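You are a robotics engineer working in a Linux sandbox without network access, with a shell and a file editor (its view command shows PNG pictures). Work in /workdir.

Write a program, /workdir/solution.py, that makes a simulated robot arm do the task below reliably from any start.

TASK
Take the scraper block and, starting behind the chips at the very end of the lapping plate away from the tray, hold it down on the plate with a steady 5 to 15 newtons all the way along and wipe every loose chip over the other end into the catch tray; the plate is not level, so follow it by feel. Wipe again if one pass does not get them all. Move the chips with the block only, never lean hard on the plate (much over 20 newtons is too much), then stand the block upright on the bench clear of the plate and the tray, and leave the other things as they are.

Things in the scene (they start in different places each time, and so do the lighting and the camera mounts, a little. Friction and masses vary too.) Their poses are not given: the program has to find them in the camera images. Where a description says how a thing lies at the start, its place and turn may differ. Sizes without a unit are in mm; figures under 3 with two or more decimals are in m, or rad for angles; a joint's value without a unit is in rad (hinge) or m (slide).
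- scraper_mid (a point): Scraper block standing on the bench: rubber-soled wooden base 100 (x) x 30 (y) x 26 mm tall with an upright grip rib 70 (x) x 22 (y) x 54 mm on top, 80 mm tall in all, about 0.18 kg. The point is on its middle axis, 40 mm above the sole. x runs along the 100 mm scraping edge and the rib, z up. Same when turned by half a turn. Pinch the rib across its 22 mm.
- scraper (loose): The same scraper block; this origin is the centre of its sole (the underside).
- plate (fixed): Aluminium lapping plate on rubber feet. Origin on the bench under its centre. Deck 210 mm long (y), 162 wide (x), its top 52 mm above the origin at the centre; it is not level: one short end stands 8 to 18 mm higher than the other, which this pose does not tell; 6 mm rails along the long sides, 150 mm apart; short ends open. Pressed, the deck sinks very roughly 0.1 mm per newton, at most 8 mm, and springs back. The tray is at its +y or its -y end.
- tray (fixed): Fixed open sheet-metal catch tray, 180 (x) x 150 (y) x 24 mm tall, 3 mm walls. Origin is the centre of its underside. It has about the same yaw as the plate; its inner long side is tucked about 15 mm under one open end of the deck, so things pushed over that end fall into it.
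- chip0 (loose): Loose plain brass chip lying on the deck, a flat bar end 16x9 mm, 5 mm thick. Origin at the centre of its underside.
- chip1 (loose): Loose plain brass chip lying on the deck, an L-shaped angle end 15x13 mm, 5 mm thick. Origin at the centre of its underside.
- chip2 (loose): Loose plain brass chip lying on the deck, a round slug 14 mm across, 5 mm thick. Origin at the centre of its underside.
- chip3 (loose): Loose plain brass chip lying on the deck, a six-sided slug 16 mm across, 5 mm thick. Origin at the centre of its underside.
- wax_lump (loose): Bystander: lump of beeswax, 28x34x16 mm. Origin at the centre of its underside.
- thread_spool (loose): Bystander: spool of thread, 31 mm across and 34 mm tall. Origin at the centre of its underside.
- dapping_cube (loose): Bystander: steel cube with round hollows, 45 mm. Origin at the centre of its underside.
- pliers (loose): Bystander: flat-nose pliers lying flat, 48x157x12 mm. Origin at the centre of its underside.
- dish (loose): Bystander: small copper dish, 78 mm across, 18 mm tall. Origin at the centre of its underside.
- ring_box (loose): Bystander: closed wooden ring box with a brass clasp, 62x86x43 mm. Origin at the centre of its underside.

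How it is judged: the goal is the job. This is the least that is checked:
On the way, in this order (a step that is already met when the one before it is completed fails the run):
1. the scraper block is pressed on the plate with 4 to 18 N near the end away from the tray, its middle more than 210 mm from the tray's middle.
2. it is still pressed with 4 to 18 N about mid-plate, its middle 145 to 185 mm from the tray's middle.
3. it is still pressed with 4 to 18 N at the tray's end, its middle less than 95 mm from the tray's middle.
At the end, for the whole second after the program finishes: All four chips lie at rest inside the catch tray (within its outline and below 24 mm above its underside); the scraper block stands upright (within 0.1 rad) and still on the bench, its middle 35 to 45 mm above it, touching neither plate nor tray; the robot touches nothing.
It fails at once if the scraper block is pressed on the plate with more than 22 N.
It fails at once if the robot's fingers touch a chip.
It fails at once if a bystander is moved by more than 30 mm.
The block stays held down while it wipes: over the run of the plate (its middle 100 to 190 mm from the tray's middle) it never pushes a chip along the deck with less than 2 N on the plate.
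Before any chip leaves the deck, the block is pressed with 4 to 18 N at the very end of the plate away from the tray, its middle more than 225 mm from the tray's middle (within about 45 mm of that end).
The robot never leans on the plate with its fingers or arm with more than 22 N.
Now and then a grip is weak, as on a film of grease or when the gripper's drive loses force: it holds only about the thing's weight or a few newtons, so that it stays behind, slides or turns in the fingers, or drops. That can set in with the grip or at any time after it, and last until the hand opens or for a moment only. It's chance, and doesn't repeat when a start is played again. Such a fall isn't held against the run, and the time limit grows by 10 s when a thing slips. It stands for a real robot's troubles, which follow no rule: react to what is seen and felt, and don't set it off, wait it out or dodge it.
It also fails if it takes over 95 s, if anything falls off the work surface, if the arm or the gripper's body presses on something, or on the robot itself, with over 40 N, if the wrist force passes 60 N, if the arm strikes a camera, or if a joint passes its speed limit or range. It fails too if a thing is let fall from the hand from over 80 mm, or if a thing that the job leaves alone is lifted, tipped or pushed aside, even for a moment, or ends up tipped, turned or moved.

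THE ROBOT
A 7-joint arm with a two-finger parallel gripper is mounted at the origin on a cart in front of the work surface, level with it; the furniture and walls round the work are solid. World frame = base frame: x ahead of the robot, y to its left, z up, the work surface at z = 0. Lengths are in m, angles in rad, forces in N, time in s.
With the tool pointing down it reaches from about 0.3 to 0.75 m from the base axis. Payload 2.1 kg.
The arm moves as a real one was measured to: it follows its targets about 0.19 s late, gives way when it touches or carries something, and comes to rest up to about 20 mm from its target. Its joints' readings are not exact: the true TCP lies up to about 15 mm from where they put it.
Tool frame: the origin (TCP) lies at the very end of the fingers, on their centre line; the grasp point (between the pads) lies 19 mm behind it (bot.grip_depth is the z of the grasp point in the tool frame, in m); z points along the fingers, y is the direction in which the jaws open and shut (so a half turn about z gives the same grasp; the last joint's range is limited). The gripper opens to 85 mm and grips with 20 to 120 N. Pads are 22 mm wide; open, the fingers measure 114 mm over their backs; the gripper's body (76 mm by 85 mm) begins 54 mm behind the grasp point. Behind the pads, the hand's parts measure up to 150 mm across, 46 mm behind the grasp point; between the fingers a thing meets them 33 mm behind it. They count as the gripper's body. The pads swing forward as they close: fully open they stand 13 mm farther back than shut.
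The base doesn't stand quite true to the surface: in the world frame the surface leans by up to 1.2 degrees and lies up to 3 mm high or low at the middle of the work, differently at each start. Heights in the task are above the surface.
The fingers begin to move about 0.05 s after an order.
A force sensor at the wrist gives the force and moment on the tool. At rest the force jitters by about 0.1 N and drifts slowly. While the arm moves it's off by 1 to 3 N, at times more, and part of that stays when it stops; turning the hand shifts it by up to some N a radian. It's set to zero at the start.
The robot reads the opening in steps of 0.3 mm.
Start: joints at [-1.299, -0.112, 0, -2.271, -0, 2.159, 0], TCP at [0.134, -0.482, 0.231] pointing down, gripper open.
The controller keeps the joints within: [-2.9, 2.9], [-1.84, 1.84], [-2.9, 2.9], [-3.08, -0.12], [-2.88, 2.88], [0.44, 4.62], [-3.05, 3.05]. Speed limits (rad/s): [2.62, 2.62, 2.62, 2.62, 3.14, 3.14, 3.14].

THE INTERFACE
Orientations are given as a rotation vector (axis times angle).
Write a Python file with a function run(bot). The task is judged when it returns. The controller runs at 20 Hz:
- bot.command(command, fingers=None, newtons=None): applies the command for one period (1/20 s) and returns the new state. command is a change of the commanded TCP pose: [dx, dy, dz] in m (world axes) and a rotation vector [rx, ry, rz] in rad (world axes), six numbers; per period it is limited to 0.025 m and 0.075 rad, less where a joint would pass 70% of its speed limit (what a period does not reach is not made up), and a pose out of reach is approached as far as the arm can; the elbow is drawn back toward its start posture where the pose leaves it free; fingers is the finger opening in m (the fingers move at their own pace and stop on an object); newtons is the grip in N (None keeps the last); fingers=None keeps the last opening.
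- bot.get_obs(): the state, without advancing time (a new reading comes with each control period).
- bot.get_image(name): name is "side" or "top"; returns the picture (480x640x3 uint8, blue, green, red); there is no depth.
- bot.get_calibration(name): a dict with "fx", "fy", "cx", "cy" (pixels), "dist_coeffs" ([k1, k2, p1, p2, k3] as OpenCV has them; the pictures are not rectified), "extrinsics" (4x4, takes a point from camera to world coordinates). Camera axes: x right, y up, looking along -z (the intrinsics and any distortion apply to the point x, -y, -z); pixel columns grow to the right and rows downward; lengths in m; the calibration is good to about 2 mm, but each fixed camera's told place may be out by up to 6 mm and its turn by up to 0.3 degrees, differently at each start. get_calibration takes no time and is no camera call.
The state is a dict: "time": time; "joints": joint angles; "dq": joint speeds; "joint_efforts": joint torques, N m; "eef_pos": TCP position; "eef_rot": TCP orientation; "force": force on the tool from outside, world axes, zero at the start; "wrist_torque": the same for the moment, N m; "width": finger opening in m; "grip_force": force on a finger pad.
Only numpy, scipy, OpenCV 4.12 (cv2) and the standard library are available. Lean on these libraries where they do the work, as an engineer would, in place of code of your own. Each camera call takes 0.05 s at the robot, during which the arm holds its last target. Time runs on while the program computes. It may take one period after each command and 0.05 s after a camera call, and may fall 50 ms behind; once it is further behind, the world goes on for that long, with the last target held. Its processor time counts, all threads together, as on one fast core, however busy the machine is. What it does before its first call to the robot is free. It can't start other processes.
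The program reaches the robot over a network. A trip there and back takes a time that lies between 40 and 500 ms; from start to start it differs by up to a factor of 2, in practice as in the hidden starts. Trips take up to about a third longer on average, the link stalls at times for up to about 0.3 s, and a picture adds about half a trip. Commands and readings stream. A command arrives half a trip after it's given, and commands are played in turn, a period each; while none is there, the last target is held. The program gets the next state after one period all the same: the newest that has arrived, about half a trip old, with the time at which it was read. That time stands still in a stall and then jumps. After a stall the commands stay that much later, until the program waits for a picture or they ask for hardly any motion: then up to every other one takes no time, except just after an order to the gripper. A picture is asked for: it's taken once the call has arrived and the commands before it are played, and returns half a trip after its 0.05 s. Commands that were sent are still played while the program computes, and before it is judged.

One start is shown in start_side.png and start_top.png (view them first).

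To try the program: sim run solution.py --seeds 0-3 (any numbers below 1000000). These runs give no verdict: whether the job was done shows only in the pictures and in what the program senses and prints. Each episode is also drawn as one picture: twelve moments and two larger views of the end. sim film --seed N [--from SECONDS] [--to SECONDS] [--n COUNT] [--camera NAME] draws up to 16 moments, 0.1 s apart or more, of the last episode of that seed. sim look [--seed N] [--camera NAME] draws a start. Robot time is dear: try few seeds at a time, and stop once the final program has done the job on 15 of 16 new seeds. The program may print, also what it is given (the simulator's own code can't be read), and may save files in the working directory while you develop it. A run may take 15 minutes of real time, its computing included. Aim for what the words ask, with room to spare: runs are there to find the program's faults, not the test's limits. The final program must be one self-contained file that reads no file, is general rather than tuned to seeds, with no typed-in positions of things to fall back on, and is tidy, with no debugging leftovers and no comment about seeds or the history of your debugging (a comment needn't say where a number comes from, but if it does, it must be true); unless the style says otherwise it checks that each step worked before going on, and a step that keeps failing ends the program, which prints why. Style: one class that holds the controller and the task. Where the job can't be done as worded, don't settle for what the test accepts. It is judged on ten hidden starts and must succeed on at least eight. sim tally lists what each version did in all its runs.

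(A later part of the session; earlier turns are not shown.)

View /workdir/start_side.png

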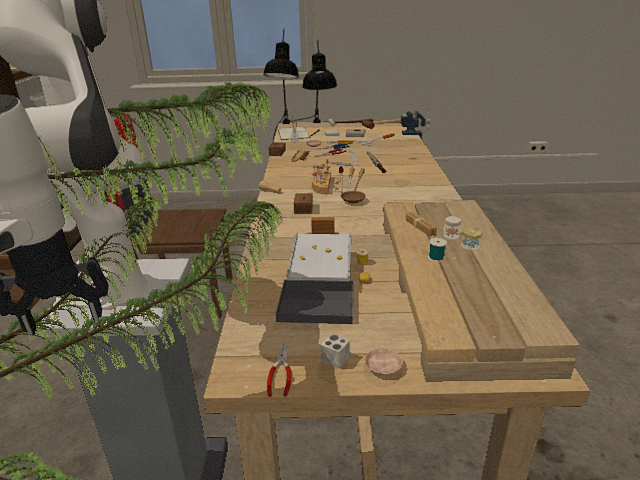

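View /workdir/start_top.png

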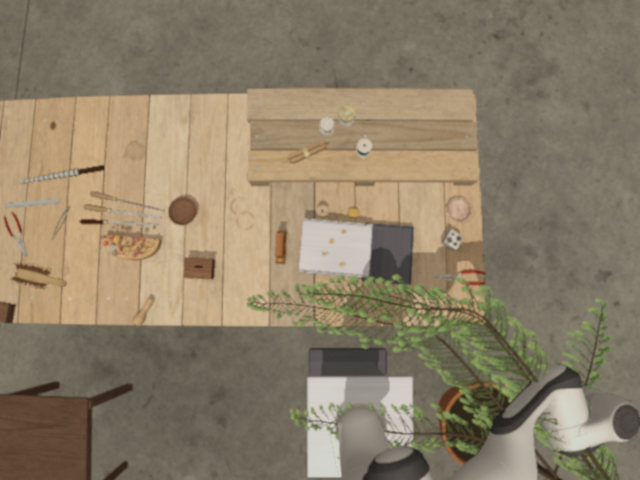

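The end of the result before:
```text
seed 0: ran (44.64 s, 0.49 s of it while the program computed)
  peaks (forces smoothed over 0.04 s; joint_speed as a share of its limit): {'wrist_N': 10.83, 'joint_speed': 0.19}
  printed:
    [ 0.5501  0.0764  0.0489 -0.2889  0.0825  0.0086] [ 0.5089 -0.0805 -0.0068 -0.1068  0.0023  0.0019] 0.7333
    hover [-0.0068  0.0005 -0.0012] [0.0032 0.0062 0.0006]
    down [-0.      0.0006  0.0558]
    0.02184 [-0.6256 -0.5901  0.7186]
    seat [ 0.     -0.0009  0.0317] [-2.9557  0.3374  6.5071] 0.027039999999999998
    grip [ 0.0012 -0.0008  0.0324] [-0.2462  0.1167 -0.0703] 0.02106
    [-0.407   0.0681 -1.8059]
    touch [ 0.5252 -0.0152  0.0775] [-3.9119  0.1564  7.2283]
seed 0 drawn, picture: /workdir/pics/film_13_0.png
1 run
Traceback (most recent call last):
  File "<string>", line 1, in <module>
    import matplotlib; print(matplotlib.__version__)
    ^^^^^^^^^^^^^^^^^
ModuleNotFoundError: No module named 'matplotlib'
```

View /workdir/pics/film_13_0.png

```bash
cd /workdir; cat > lg.py <<'E'
import pickle,numpy as np,cv2
from scipy.spatial.transform import Rotation as Rot
np.set_printoptions(precision=1,suppress=True,linewidth=200,floatmode='fixed')
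L,I,cal,p,b=pickle.load(open('log.pkl','rb'))
for o in L[::5]:
    print(o['tag'],'%.2f'%o['time'],o['cmd']*1e3,(o['eef_pos']-o['cmd'])*1e3,(Rot.from_rotvec(o['eef_rot'])*Rot.from_rotvec(o['cR']).inv()).as_rotvec()*1e3,o['force'],o['wrist_torque']*100,'%.1f %.0f'%(o['width']*1e3,o['grip_force']))
T=[np.vstack([cv2.resize(v[0][150:330,250:400],None,fx=2.6,fy=2.6,interpolation=cv2.INTER_CUBIC),cv2.resize(v[1][180:320,270:420],None,fx=2.6,fy=2.6)]) for k,v in I.items()]
print(list(I))
cv2.imwrite('z.png',np.vstack([np.hstack(T[:5]),np.hstack(T[5:10])]))
E
python3 lg.py
```

View /workdir/z.png

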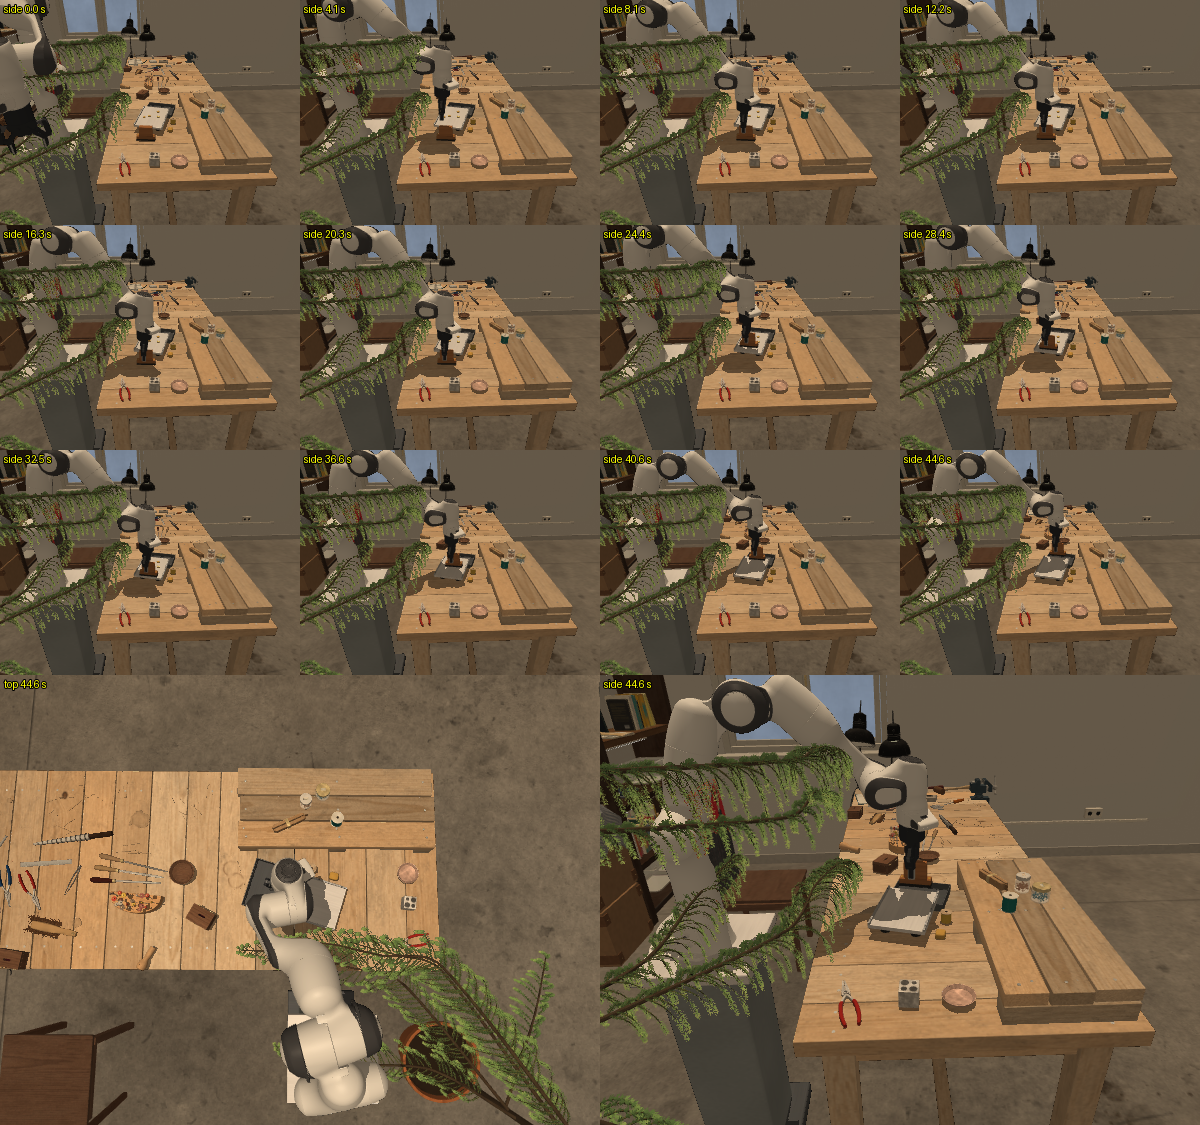

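```text
hover 0.78 [ 134.1 -481.2  228.6] [ 0.0 -0.0  0.0] [-0.0 -0.0  0.0] [-0.2  0.2 -0.0] [ 0.1 -0.2 -0.0] 85.3 0
hover 1.03 [ 137.3 -477.8  227.7] [-3.2 -3.4  0.9] [ -0.0   0.0 -10.2] [0.1 0.0 0.0] [ 0.3 -0.1  0.1] 65.0 0
hover 1.28 [ 151.3 -462.8  224.0] [-15.5 -17.1   3.7] [  2.0   0.8 -50.7] [-1.0 -0.2  0.5] [-3.9  4.0 -0.1] 65.0 0
hover 1.53 [ 179.8 -432.4  216.6] [-29.0 -35.1   3.9] [  15.7    8.1 -104.6] [-1.3  0.3 -0.5] [-4.1  4.3 -0.0] 65.0 0
hover 1.78 [ 222.2 -387.0  205.4] [-40.4 -51.9   6.0] [  18.8   17.4 -149.9] [-2.8  0.4 -0.8] [-6.0  2.9 -1.5] 65.0 0
hover 2.03 [ 275.2 -330.4  191.5] [-47.8 -61.9   9.8] [  17.7   19.1 -182.8] [1.3 0.4 0.6] [-5.1  2.2  0.8] 65.0 0
hover 2.28 [ 333.2 -268.3  176.2] [-51.3 -64.3  11.9] [  14.3   19.0 -199.1] [1.0 1.5 1.0] [-1.0 -0.4  0.2] 65.0 0
hover 2.53 [ 389.9 -207.7  161.3] [-52.4 -59.8  14.1] [   4.4   16.9 -195.4] [-4.2 -0.5  0.3] [2.4 0.3 0.0] 65.0 0
hover 2.78 [ 439.2 -155.0  148.3] [-52.4 -49.5  15.7] [  -9.1    8.2 -167.4] [ 1.8  0.4 -2.4] [5.4 1.6 0.6] 65.0 0
hover 3.03 [ 476.4 -115.3  138.5] [-45.9 -33.9  12.0] [  -0.0    0.5 -130.9] [ 0.2 -1.1  2.6] [6.1 2.7 1.0] 65.0 0
hover 3.28 [498.9 -91.2 132.6] [-32.6 -20.7   8.2] [  4.8   0.8 -76.1] [ 0.5 -0.5 -0.2] [5.6 3.0 0.1] 65.0 0
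hover 3.53 [507.9 -81.6 130.3] [-18.3  -6.6   3.2] [ 10.6   3.1 -27.3] [ 0.7  0.1 -1.5] [4.2 1.7 0.3] 65.0 0
hover 3.78 [508.9 -80.5 130.0] [-8.8  2.8  0.1] [14.5  3.7 -0.4] [-0.4 -0.3  0.3] [2.4 2.7 0.6] 65.0 0
hover 4.03 [508.9 -80.5 130.0] [-6.9  2.6 -0.5] [14.0  3.6  0.3] [-1.0  0.0  0.3] [1.4 4.5 2.0] 65.0 0
hover 4.28 [508.9 -80.5 130.0] [-6.8  1.9 -0.6] [11.9  4.0 -0.2] [-0.6 -0.0 -0.1] [1.3 4.6 0.6] 65.0 0
hover 4.53 [508.9 -80.5 130.0] [-6.8  1.7 -0.7] [10.1  4.5  0.2] [-0.6  0.1 -0.2] [2.3 3.6 0.4] 65.0 0
hover 4.78 [508.9 -80.5 130.0] [-6.8  1.4 -0.9] [8.4 4.9 0.3] [-0.7 -0.1 -0.1] [1.6 4.1 1.8] 65.0 0
hover 5.03 [508.9 -80.5 130.0] [-6.8  1.1 -1.0] [6.9 5.3 0.3] [-0.6 -0.1 -0.1] [3.0 4.7 0.7] 65.0 0
hover 5.28 [508.9 -80.5 130.0] [-6.8  0.8 -1.0] [5.4 5.7 0.5] [-0.5 -0.1 -0.0] [2.8 5.0 0.3] 65.0 0
hover 5.53 [508.9 -80.5 130.0] [-6.8  0.6 -1.1] [4.1 6.0 0.6] [-0.6 -0.1 -0.0] [1.9 3.6 1.3] 65.0 0
down 6.06 [508.9 -80.5 130.0] [-6.7  0.3 -1.2] [2.1 6.4 0.9] [-0.5 -0.0  0.0] [2.7 2.3 0.6] 65.0 0
down 6.31 [509.3 -80.6 125.7] [-7.1  0.3  3.1] [1.8 6.4 0.8] [-0.8 -0.1 -0.1] [3.4 4.0 1.0] 65.0 0
down 6.56 [510.6 -80.7 110.7] [-8.0  0.3 15.9] [1.6 6.0 0.9] [-1.5 -0.9  0.3] [3.7 4.5 0.2] 65.0 0
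down 6.81 [512.7 -80.8  88.5] [-7.5  0.8 24.7] [5.2 4.3 0.8] [-0.2 -0.9  0.3] [1.9 4.8 0.7] 65.0 0
down 7.06 [514.5 -80.9  68.2] [-6.9  1.6 22.2] [11.1  4.7 -0.3] [-0.8 -0.4  0.8] [2.4 4.6 1.4] 65.0 0
down 7.31 [515.5 -81.0  57.6] [-7.0  2.2 11.2] [15.2  6.2 -1.2] [-0.3  0.1  0.1] [1.0 2.8 1.0] 65.0 0
down 7.56 [515.6 -81.0  56.2] [-7.1  2.5  1.1] [15.9  7.4 -1.0] [-0.2  0.2 -0.3] [1.5 2.7 0.7] 65.0 0
down 7.81 [515.6 -81.0  56.2] [-6.9  2.2 -0.3] [14.2  7.2 -0.5] [-0.3  0.1 -0.1] [2.4 2.8 1.9] 65.0 0
down 8.06 [515.6 -81.0  56.2] [-6.7  1.9 -0.2] [12.4  7.1 -0.1] [-0.4  0.1 -0.0] [ 2.0  2.2 -0.1] 65.0 0
down 8.31 [515.6 -81.0  56.2] [-6.8  1.7 -0.3] [10.8  7.4  0.2] [-0.5 -0.1  0.1] [2.3 2.7 0.6] 65.0 0
down 8.56 [515.6 -81.0  56.2] [-6.8  1.4 -0.3] [9.4 7.7 0.6] [-0.4 -0.0  0.2] [2.2 2.9 0.6] 65.0 0
down 8.81 [515.6 -81.0  56.2] [-6.8  1.2 -0.3] [8.0 7.8 0.9] [-0.4 -0.1  0.1] [ 2.8  3.5 -0.1] 65.0 0
close 9.33 [515.6 -81.0  56.2] [-6.8  0.9 -0.4] [6.1 8.2 1.3] [-0.5  0.0  0.1] [1.8 2.3 0.5] 65.0 0
close 9.58 [515.6 -81.0  56.2] [-6.8  0.7 -0.3] [5.6 8.0 1.2] [-0.3 -0.5  0.7] [-18.8   5.1   0.6] 38.0 0
close 9.83 [515.6 -81.0  56.2] [-6.2 -0.9  0.2] [ 4.4  6.7 -1.3] [-1.3 -0.9  1.9] [-15.9  27.6   1.0] 21.8 20
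close 10.08 [515.6 -81.0  56.2] [-6.2 -0.8  0.1] [ 3.5  6.9 -0.5] [-0.6 -0.6  0.2] [-17.8   7.2  -0.9] 21.8 6
close 10.33 [515.6 -81.0  56.2] [-6.2 -0.7  0.1] [2.8 7.1 0.1] [-0.6 -0.5  0.5] [-12.7   7.9  -2.6] 21.8 6
close 10.58 [515.6 -81.0  56.2] [-6.2 -0.7  0.1] [2.1 7.2 0.5] [-0.5 -0.5  0.7] [-10.3   5.3  -2.7] 21.8 6
loose 11.17 [515.6 -81.0  56.2] [-6.2 -0.6  0.1] [0.8 7.4 1.3] [-0.7 -0.4  0.7] [-7.7  4.4 -3.7] 21.8 6
loose 11.42 [515.6 -81.0  56.2] [-6.1 -0.2  0.1] [0.7 7.5 2.0] [-0.7 -0.5 -0.1] [ 3.8  4.5 -0.0] 27.0 0
loose 11.67 [515.6 -81.0  56.2] [-6.1 -0.1  0.1] [0.3 7.6 2.6] [-0.7 -0.3  0.2] [2.4 3.3 0.4] 27.0 0
loose 11.92 [515.6 -81.0  56.2] [-6.1 -0.3  0.0] [-0.2  7.6  2.5] [-0.4 -0.2  0.1] [3.6 2.7 0.6] 27.0 0
seat 12.17 [515.6 -81.0  55.7] [-6.2 -0.4  0.5] [-0.7  7.8  2.7] [-0.5 -0.1 -0.0] [3.5 3.8 0.1] 27.0 0
seat 12.42 [515.6 -81.0  53.2] [-6.2 -0.4  3.0] [-1.1  7.9  2.7] [-0.7  0.1 -0.0] [3.0 3.6 0.8] 27.0 0
seat 12.67 [515.6 -81.0  50.7] [-6.3 -0.4  3.9] [-1.3  8.2  2.8] [-0.9 -0.3  0.1] [3.9 3.5 0.9] 27.0 0
seat 12.92 [515.6 -81.0  48.2] [-6.4 -0.4  3.6] [-1.4  8.6  2.9] [-0.5 -0.3 -0.0] [3.9 3.3 0.9] 27.0 0
seat 13.17 [515.6 -81.0  45.7] [-6.4 -0.4  3.5] [-1.5  8.6  2.9] [-0.5 -0.0  0.5] [ 4.0  2.6 -0.4] 27.0 0
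seat 13.42 [515.6 -81.0  43.2] [-6.4 -0.5  3.6] [-1.6  8.7  2.9] [-0.4  0.1  0.3] [2.9 3.4 0.4] 27.0 0
seat 13.67 [515.6 -81.0  40.7] [-6.4 -0.5  3.6] [-1.7  8.6  2.9] [-0.5 -0.2  0.1] [3.9 4.2 0.4] 27.0 0
seat 13.92 [515.6 -81.0  38.2] [-6.5 -0.5  3.6] [-1.7  8.6  3.0] [-0.9 -0.3  0.2] [4.8 2.9 0.2] 27.0 0
seat 14.17 [515.6 -81.0  35.7] [-6.5 -0.5  3.7] [-1.8  8.6  3.0] [-0.6  0.3  0.5] [4.8 3.8 0.7] 27.0 0
seat 14.42 [515.6 -81.0  33.2] [-6.6 -0.5  3.7] [-1.8  8.6  3.1] [-0.4 -0.1  0.2] [ 4.6  3.5 -0.4] 27.0 0
seat 14.67 [515.6 -81.0  30.7] [-6.7 -0.4  3.7] [-1.8  8.6  3.1] [-0.6 -0.3  0.3] [4.2 3.4 0.1] 27.0 0
seat 14.92 [515.6 -81.0  28.2] [-6.8 -0.4  3.7] [-1.8  8.6  3.2] [-0.8 -0.4  1.7] [7.1 9.5 0.8] 27.0 1
seat 15.17 [515.6 -81.0  25.7] [-6.7 -0.4  6.1] [-2.0  8.3  3.2] [-2.2  0.2  3.6] [12.6 47.9  1.1] 27.0 2
seat 15.42 [515.6 -81.0  23.2] [-6.8 -0.4  8.6] [-2.1  8.5  3.3] [-2.4  0.1  4.6] [14.8 51.2  1.0] 27.0 2
seat 15.67 [515.6 -81.0  22.2] [-6.7 -0.4  9.5] [-2.3  8.4  3.4] [-2.8  0.2  6.1] [18.4 70.4  0.9] 27.0 3
seat 15.92 [515.6 -81.0  22.2] [-6.7 -0.4  9.5] [-2.3  8.4  3.4] [-2.9  0.1  6.3] [18.7 71.2  1.5] 27.0 3
seat 16.17 [515.6 -81.0  22.2] [-6.8 -0.4  9.5] [-2.4  8.5  3.5] [-2.8  0.2  6.4] [19.2 71.9  1.3] 27.0 3
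seat 16.40 [515.6 -81.0  22.2] [-6.7 -0.4  9.5] [-2.6  8.5  3.6] [-3.0  0.2  6.3] [18.7 72.9  1.5] 27.0 3
back 16.98 [515.6 -81.0  23.8] [-6.7 -0.4  7.9] [-2.7  8.5  3.6] [-2.7  0.3  6.6] [19.8 73.0  2.3] 27.0 3
back 17.23 [515.6 -81.0  31.6] [-6.7 -0.4  0.1] [-2.7  8.4  3.6] [-3.1  0.1  6.4] [19.9 76.7  2.3] 27.0 3
back 17.48 [515.6 -81.0  32.2] [-6.6 -0.4 -0.4] [-2.8  8.4  3.7] [-3.7  0.4  5.5] [22.0 92.9  3.2] 27.0 3
back 17.73 [515.6 -81.0  32.2] [-6.6 -0.4 -0.4] [-2.9  8.3  3.8] [-3.7  0.4  5.5] [22.4 93.8  2.0] 27.0 3
back 17.98 [515.6 -81.0  32.2] [-6.6 -0.4 -0.4] [-2.9  8.4  3.8] [-3.7  0.4  5.6] [22.7 93.9  1.4] 27.0 3
back 18.23 [515.6 -81.0  32.2] [-6.6 -0.4 -0.4] [-3.0  8.4  3.8] [-3.7  0.2  5.7] [23.1 93.3  1.6] 27.0 3
grip 18.48 [515.6 -81.0  32.2] [-6.2 -0.3 -0.1] [-3.0  7.4  3.7] [-2.0  0.2  4.2] [28.7 40.7  0.6] 22.4 2
grip 18.73 [515.6 -81.0  32.2] [-5.5 -0.3  0.2] [-3.1  6.3  3.8] [-0.1  0.2  0.2] [11.0 -2.0 -1.1] 21.1 81
grip 18.98 [515.6 -81.0  32.2] [-5.5 -0.3  0.2] [-3.2  6.3  3.9] [-0.1  0.0  0.1] [11.4 -2.4  0.6] 21.1 81
grip 19.23 [515.6 -81.0  32.2] [-5.5 -0.3  0.3] [-3.2  6.2  3.8] [-0.1  0.2  0.3] [11.1 -2.3  0.4] 21.1 81
lift 19.76 [515.6 -81.0  32.8] [-5.5 -0.3 -0.4] [-3.2  6.2  3.9] [-0.1  0.1 -0.0] [11.2 -1.2 -0.6] 21.1 81
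lift 20.01 [515.6 -81.0  41.9] [-5.5 -0.3 -9.5] [-3.2  6.2  3.9] [-0.5  0.2 -0.4] [12.5  5.9  0.3] 21.1 81
lift 20.26 [515.6 -81.0  62.3] [ -3.9  -0.8 -28.8] [-3.9  3.3  3.5] [-0.6 -0.2 -1.9] [4.9 5.7 0.1] 21.1 81
lift 20.51 [515.6 -81.0  86.8] [  1.0  -2.1 -39.4] [-6.1 -5.5  2.8] [-1.4 -0.4 -2.5] [5.2 6.2 0.9] 21.1 81
lift 20.76 [515.6 -81.0 105.2] [  2.6  -2.7 -31.3] [-8.1 -7.8  2.8] [-1.4 -0.1 -3.4] [ 5.5  5.8 -0.0] 21.1 81
lift 21.01 [515.6 -81.0 111.9] [  2.1  -2.7 -17.5] [-9.7 -9.6  2.9] [-1.2  0.2 -1.6] [4.1 7.7 1.2] 21.1 81
lift 21.26 [515.6 -81.0 112.2] [  1.4  -2.7 -10.8] [-10.2  -9.8   2.9] [-0.2 -0.1 -1.5] [ 6.0  6.4 -0.2] 21.1 81
lift 21.51 [515.6 -81.0 112.2] [  1.2  -2.6 -10.8] [-10.0  -8.8   2.9] [-0.6  0.1 -1.8] [ 6.0  6.6 -0.2] 21.1 81
lift 21.76 [515.6 -81.0 112.2] [  1.2  -2.6 -10.8] [-10.1  -8.8   2.9] [-0.6  0.1 -1.7] [ 6.2  6.1 -0.3] 21.1 81
lift 22.01 [515.6 -81.0 112.2] [  1.2  -2.6 -10.8] [-10.1  -8.8   2.9] [-0.4  0.1 -1.7] [ 5.4  5.8 -0.2] 21.1 81
over 22.53 [515.8 -80.4 112.2] [  1.0  -3.2 -10.8] [-10.7  -8.6   4.4] [-0.4  0.1 -1.8] [5.6 7.0 0.7] 21.1 81
over 22.78 [517.5 -72.6 112.2] [ -0.6 -10.3 -10.8] [-18.3  -7.0  23.7] [-0.6 -0.3 -2.1] [2.8 6.8 0.5] 21.1 81
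over 23.03 [521.3 -55.0 112.2] [ -3.4 -21.0 -10.8] [-27.0  -4.8  61.0] [-1.2 -0.1 -1.4] [-0.9  8.7 -1.2] 21.1 81
over 23.28 [525.9 -33.9 112.2] [ -5.7 -26.1 -10.7] [-32.5  -2.1  75.3] [-1.2 -0.9 -1.6] [-4.4  8.7  0.7] 21.1 81
over 23.53 [529.4 -18.0 112.2] [ -5.7 -20.5  -9.6] [-28.0  -0.9  65.0] [-0.1  1.2 -2.8] [-3.5  7.5 -0.1] 21.1 81
over 23.78 [530.7 -12.2 112.2] [ -4.7 -10.5  -8.6] [-17.8  -0.5  40.9] [ 0.5  0.8 -0.9] [-4.6  8.5  1.2] 21.1 81
over 24.03 [530.7 -12.0 112.2] [-4.1 -5.7 -8.2] [-12.1  -0.4  25.3] [-0.8  0.0 -1.9] [-6.3  7.2  0.6] 21.1 81
over 24.28 [530.7 -12.0 112.2] [-4.0 -5.6 -8.2] [-11.2  -0.4  22.8] [-0.3  0.1 -1.7] [-9.1  7.6  0.1] 21.1 81
over 24.53 [530.7 -12.0 112.2] [-4.0 -5.5 -8.2] [-11.0  -0.4  22.5] [-0.4 -0.2 -1.7] [-8.8  8.0  0.8] 21.1 81
over 24.78 [530.7 -12.0 112.2] [-4.1 -5.4 -8.2] [-10.8  -0.4  22.3] [-0.7 -0.1 -1.8] [-8.1  7.9 -0.4] 21.1 81
touch 25.31 [530.7 -12.0 111.0] [-4.0 -5.0 -7.0] [-10.5  -0.4  22.6] [-0.4 -0.1 -1.6] [-9.5  7.6  0.1] 21.1 81
touch 25.56 [530.7 -12.0 109.0] [-4.0 -4.9 -5.0] [-10.3  -0.4  22.4] [-0.5  0.0 -2.0] [-8.8  8.8  0.5] 21.1 81
touch 25.81 [530.7 -12.0 107.0] [-4.0 -4.6 -3.0] [-9.8 -0.4 22.4] [-0.5 -0.1 -1.7] [-8.9  8.6  0.6] 21.1 81
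touch 26.06 [530.7 -12.0 105.0] [-4.1 -4.4 -1.3] [-9.4  0.2 22.2] [-0.7 -0.3 -1.3] [-10.8   7.8   0.8] 21.1 81
touch 26.31 [530.7 -12.0 103.0] [-4.9 -4.1 -1.1] [-8.7  3.6 22.1] [-0.4 -0.1 -1.9] [-8.5  7.0  0.8] 21.1 81
touch 26.56 [530.7 -12.0 101.0] [-5.7 -3.9 -1.1] [-8.0  7.3 21.9] [-0.4  0.2 -1.7] [-8.3  5.5  0.6] 21.1 81
touch 26.81 [530.7 -12.0  99.0] [-6.5 -3.7 -0.9] [-7.4 10.7 21.7] [-0.8 -0.2 -1.8] [-8.7  5.5  1.1] 21.1 81
touch 26.92 [530.7 -12.0  97.0] [-6.9 -3.6  0.4] [-7.1 12.1 21.5] [-0.5  0.2 -1.8] [-8.9  5.9  0.9] 21.1 81
touch 27.31 [530.7 -12.0  95.0] [-7.0 -3.5  0.3] [-6.9 13.3 21.2] [-0.3  0.1 -1.8] [-7.3  5.6  0.6] 21.1 81
touch 27.56 [530.7 -12.0  93.0] [-6.8 -3.4  1.2] [-6.8 12.9 20.9] [-0.4  0.0 -1.7] [-7.6  5.4  0.4] 21.1 81
touch 27.81 [530.7 -12.0  91.0] [-6.7 -3.3  1.1] [-6.7 13.2 20.4] [-0.2  0.2 -1.4] [-8.0  5.2 -0.1] 21.1 81
touch 28.06 [530.7 -12.0  89.0] [-6.5 -3.3  1.1] [-6.7 13.3 20.0] [-0.3 -0.1 -1.2] [-8.7  5.2 -0.1] 21.1 81
touch 28.31 [530.7 -12.0  87.0] [-6.3 -3.3  1.2] [-6.6 13.3 19.4] [-0.6  0.1 -1.6] [-8.2  6.6  0.3] 21.1 81
touch 28.42 [530.7 -12.0  85.0] [-6.3 -3.3  2.3] [-6.6 13.4 19.2] [-0.9  0.1 -1.1] [-7.0  6.0  0.5] 21.1 81
touch 28.81 [530.7 -12.0  83.0] [-6.1 -3.3  1.3] [-6.6 13.5 18.5] [-0.4 -0.0 -1.3] [-8.5  3.8  0.8] 21.1 81
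touch 29.06 [530.7 -12.0  81.0] [-6.0 -3.3  1.6] [-6.6 13.4 18.0] [-0.4  0.3 -1.2] [-7.3  5.4 -0.0] 21.1 81
touch 29.31 [530.7 -12.0  79.0] [-5.8 -3.3  1.7] [-6.7 13.5 17.5] [-0.9 -0.0 -1.2] [-8.5  5.5  0.1] 21.1 81
touch 29.56 [530.7 -12.0  77.0] [-5.7 -3.3  1.7] [-6.7 13.5 16.9] [-1.0  0.3 -0.8] [-2.0 13.9  3.2] 21.1 82
touch 29.81 [530.7 -12.0  75.0] [-5.7 -3.3  3.6] [-6.5 13.4 16.7] [-1.5  0.2  0.3] [-7.4 25.3  2.6] 21.1 82
touch 30.06 [530.7 -12.0  73.0] [-5.6 -3.2  5.3] [-6.3 13.3 16.3] [-2.1  0.2  1.5] [-0.4 38.9  5.6] 21.1 82
touch 30.15 [530.7 -12.0  71.0] [-5.6 -3.2  7.2] [-6.2 13.4 16.2] [-2.5  0.0  1.9] [ 1.6 43.9  5.1] 21.1 82
touch 30.56 [530.7 -12.0  69.4] [-5.6 -3.2  8.4] [-6.1 13.3 15.8] [-3.5  0.0  3.8] [ 6.7 66.5 10.3] 21.1 82
touch 30.81 [530.7 -12.0  69.4] [-5.5 -3.2  8.2] [-6.0 13.1 15.6] [-4.1  0.2  5.1] [10.1 81.4 11.8] 21.1 82
touch 31.06 [530.7 -12.0  69.4] [-5.5 -3.2  8.1] [-5.9 13.0 15.5] [-4.2  0.2  5.6] [13.5 85.4 14.0] 21.1 83
touch 31.31 [530.7 -12.0  69.4] [-5.5 -3.2  8.1] [-6.0 13.0 15.5] [-4.0  0.2  5.6] [12.7 85.4 14.3] 21.1 83
touch 31.56 [530.7 -12.0  69.4] [-5.5 -3.2  8.1] [-6.0 13.1 15.5] [-4.1  0.2  5.7] [12.7 85.7 13.1] 21.1 83
touch 31.81 [530.7 -12.0  69.4] [-5.5 -3.2  8.1] [-5.9 13.1 15.4] [-4.2  0.3  5.8] [12.4 85.7 14.1] 21.1 83
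wipe 32.33 [531.1 -10.7  69.4] [-5.9 -4.5  8.0] [-6.0 13.0 15.5] [-4.2  0.2  5.6] [12.7 84.8 13.6] 21.1 83
wipe 32.58 [533.1  -4.1  69.6] [ -7.8 -10.9   7.8] [-6.0 12.9 15.8] [-4.3 -1.5  5.7] [-38.8  91.9   6.8] 21.1 83
wipe 32.83 [535.0   2.4  69.9] [ -9.2 -16.7   7.6] [-6.2 11.2 15.6] [-3.8 -3.9  5.6] [-97.0  87.7   0.0] 21.1 83
wipe 33.08 [536.9   9.0  70.0] [ -9.6 -20.2   7.7] [-7.0  6.5 14.2] [-2.6 -5.1  5.5] [-137.3   72.8    3.0] 21.1 83
wipe 33.33 [538.9  15.5  70.2] [ -9.6 -20.6   8.1] [-7.4  2.2 15.5] [-1.0 -4.7  5.4] [-114.1   54.8   10.4] 21.1 82
wipe 33.58 [540.8  22.1  70.4] [ -9.2 -20.1   8.5] [-7.1  0.2 17.2] [-1.6 -4.7  5.9] [-120.9   70.5   15.3] 21.1 82
wipe 33.83 [542.8  28.6  70.8] [ -9.2 -21.2   8.7] [-6.8 -1.2 17.1] [-1.3 -5.4  6.9] [-127.7   79.1   18.6] 21.1 82
wipe 34.08 [544.7  35.2  71.2] [ -9.0 -21.9   8.8] [-6.5 -3.0 16.9] [-2.2 -5.4  6.8] [-138.4   87.0   20.8] 21.1 82
wipe 34.33 [546.7  41.7  71.6] [ -8.8 -22.6   8.9] [-6.1 -4.8 16.5] [-2.3 -5.8  6.2] [-146.1   94.6   23.7] 21.1 82
wipe 34.58 [548.6  48.3  72.1] [ -8.7 -23.2   9.0] [-5.5 -6.7 16.0] [-3.2 -6.4  7.3] [-153.4  103.2   25.6] 21.1 82
wipe 34.83 [550.6  54.8  72.7] [ -8.5 -23.6   9.0] [-4.9 -8.7 15.4] [-2.9 -5.7  7.7] [-163.8  111.6   27.2] 21.1 82
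wipe 35.08 [552.5  61.4  73.3] [ -8.3 -24.0   9.0] [ -4.6 -10.7  15.1] [-2.6 -6.8  7.5] [-169.1  118.1   27.9] 21.1 82
wipe 35.33 [554.5  67.9  74.0] [ -8.1 -24.4   9.0] [ -5.0 -12.8  15.2] [-3.3 -6.8  8.4] [-172.3  124.6   28.8] 21.1 82
wipe 35.58 [556.4  74.5  74.7] [ -7.8 -24.8   8.9] [ -5.5 -15.1  15.3] [-2.8 -7.4  8.1] [-177.8  130.9   29.8] 21.1 82
wipe 35.83 [558.4  81.0  75.4] [ -7.5 -25.1   8.9] [ -5.7 -16.8  15.3] [-3.1 -6.5  7.6] [-180.4  127.9   28.4] 21.1 82
wipe 36.08 [560.3  87.6  76.1] [ -7.2 -25.2   8.9] [ -5.7 -17.1  15.4] [-3.1 -6.6  8.2] [-181.3  123.9   28.5] 21.1 82
wipe 36.33 [562.3  94.1  76.8] [ -6.9 -25.2   8.8] [ -5.6 -17.3  15.4] [-2.9 -7.3  7.6] [-182.6  119.3   29.1] 21.1 82
wipe 36.58 [564.2 100.7  77.4] [ -6.7 -25.2   8.9] [ -5.6 -17.3  15.5] [-2.8 -6.6  7.6] [-181.8  116.9   28.8] 21.1 82
wipe 36.83 [566.1 107.2  78.0] [ -6.5 -25.2   8.8] [ -5.5 -17.3  15.5] [-2.8 -6.9  7.8] [-183.0  114.1   27.0] 21.1 82
wipe 37.08 [568.1 113.8  78.6] [ -6.4 -25.3   8.8] [ -5.4 -17.1  15.5] [-3.0 -7.3  8.1] [-181.8  112.6   28.3] 21.1 82
wipe 37.33 [570.0 120.3  79.3] [ -6.3 -25.2   8.8] [ -5.3 -17.0  15.7] [-2.4 -6.9  7.9] [-181.8  111.1   27.8] 21.1 82
wipe 37.58 [572.0 126.9  79.9] [ -6.2 -25.2   8.7] [ -5.2 -16.8  15.6] [-2.6 -7.1  7.3] [-182.3  108.6   26.9] 21.1 82
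wipe 37.83 [573.9 133.4  80.5] [ -6.1 -25.2   8.7] [ -5.1 -16.5  15.7] [-3.0 -6.5  7.6] [-181.9  106.6   26.8] 21.1 82
wipe 38.08 [575.9 140.0  81.1] [ -6.0 -25.1   8.7] [ -5.0 -16.3  15.8] [-2.6 -6.6  8.2] [-181.9  105.6   27.4] 21.1 82
wipe 38.33 [577.8 146.5  81.8] [ -6.0 -25.1   8.6] [ -4.9 -16.0  15.9] [-2.0 -6.5  7.9] [-181.6  104.0   26.3] 21.1 82
wipe 38.58 [579.8 153.1  82.5] [ -5.9 -24.9   8.5] [ -4.7 -15.7  16.0] [-2.7 -6.5  7.5] [-181.5  103.2   27.5] 21.1 82
wipe 38.83 [581.7 159.6  83.0] [ -5.9 -24.8   8.6] [ -4.5 -15.3  16.1] [-2.7 -6.3  7.5] [-180.5  100.6   25.8] 21.1 82
wipe 39.08 [583.7 166.2  83.6] [ -5.9 -24.8   8.6] [ -4.4 -14.9  16.2] [-2.7 -6.0  7.2] [-180.3  100.9   27.3] 21.1 82
wipe 39.33 [585.2 171.4  84.0] [ -5.5 -23.3   8.7] [ -4.3 -14.6  16.4] [-2.8 -6.2  7.1] [-179.8  101.9   26.7] 21.1 82
wipe 39.58 [585.2 171.4  84.0] [ -2.8 -16.3   9.0] [ -2.9 -16.4  12.3] [-2.5 -5.9  7.3] [-180.3   70.6   -0.7] 21.1 90
wipe 39.83 [585.2 171.4  84.0] [ -2.7 -16.0   9.0] [ -2.9 -16.5  10.7] [-2.9 -6.5  7.5] [-177.0   80.0    6.9] 21.1 90
wipe 40.08 [585.2 171.4  84.0] [ -2.7 -16.0   9.0] [ -2.9 -16.5  10.7] [-3.2 -6.3  7.7] [-178.2   79.3    7.4] 21.1 90
wipe 40.33 [585.2 171.4  84.0] [ -2.7 -16.0   9.0] [ -2.8 -16.6  10.7] [-3.0 -6.5  7.6] [-178.0   80.7    6.5] 21.1 90
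wipe 40.58 [585.2 171.4  84.0] [ -2.6 -16.0   9.1] [ -2.8 -16.6  10.6] [-2.8 -6.4  7.7] [-179.2   80.4    6.8] 21.1 90
up 41.09 [585.2 171.4  84.0] [ -2.7 -16.0   9.0] [ -2.8 -16.6  10.7] [-3.0 -6.6  7.7] [-177.7   81.2    8.1] 21.1 90
up 41.34 [585.2 171.4  90.5] [ -2.7 -16.0   2.5] [ -2.8 -16.5  10.7] [-3.1 -6.4  7.5] [-180.8   84.7    5.8] 21.1 90
up 41.59 [585.2 171.4 107.7] [ -2.0 -14.3 -13.2] [ -2.5 -16.1  11.2] [-1.2 -3.0  0.7] [-64.9  19.6  -1.1] 21.1 89
up 41.84 [585.2 171.4 121.7] [ -1.4  -3.9 -22.2] [ -1.3 -14.1  17.6] [-1.4 -0.2 -1.9] [-4.3 12.4  0.5] 21.1 88
up 42.09 [585.2 171.4 124.0] [  2.4  -1.3 -15.6] [  0.0 -13.2  18.8] [-0.5 -0.0 -1.7] [-10.9   6.6   0.8] 21.1 88
up 42.34 [585.2 171.4 124.0] [  2.7  -1.1 -11.8] [  0.3 -13.6  19.0] [-0.4 -0.3 -1.6] [-9.2 10.1  1.3] 21.1 88
up 42.59 [585.2 171.4 124.0] [  2.5  -1.1 -11.9] [  0.2 -13.0  19.1] [-0.4  0.1 -1.7] [-8.1  9.6  0.5] 21.1 88
up 42.84 [585.2 171.4 124.0] [  2.5  -1.2 -11.9] [  0.2 -13.0  19.1] [-0.4  0.1 -1.7] [-8.5  9.1  1.0] 21.1 88
['hover', 'down', 'close', 'seat', 'grip', 'lift', 'over', 'touch', 'end', 'up']
```

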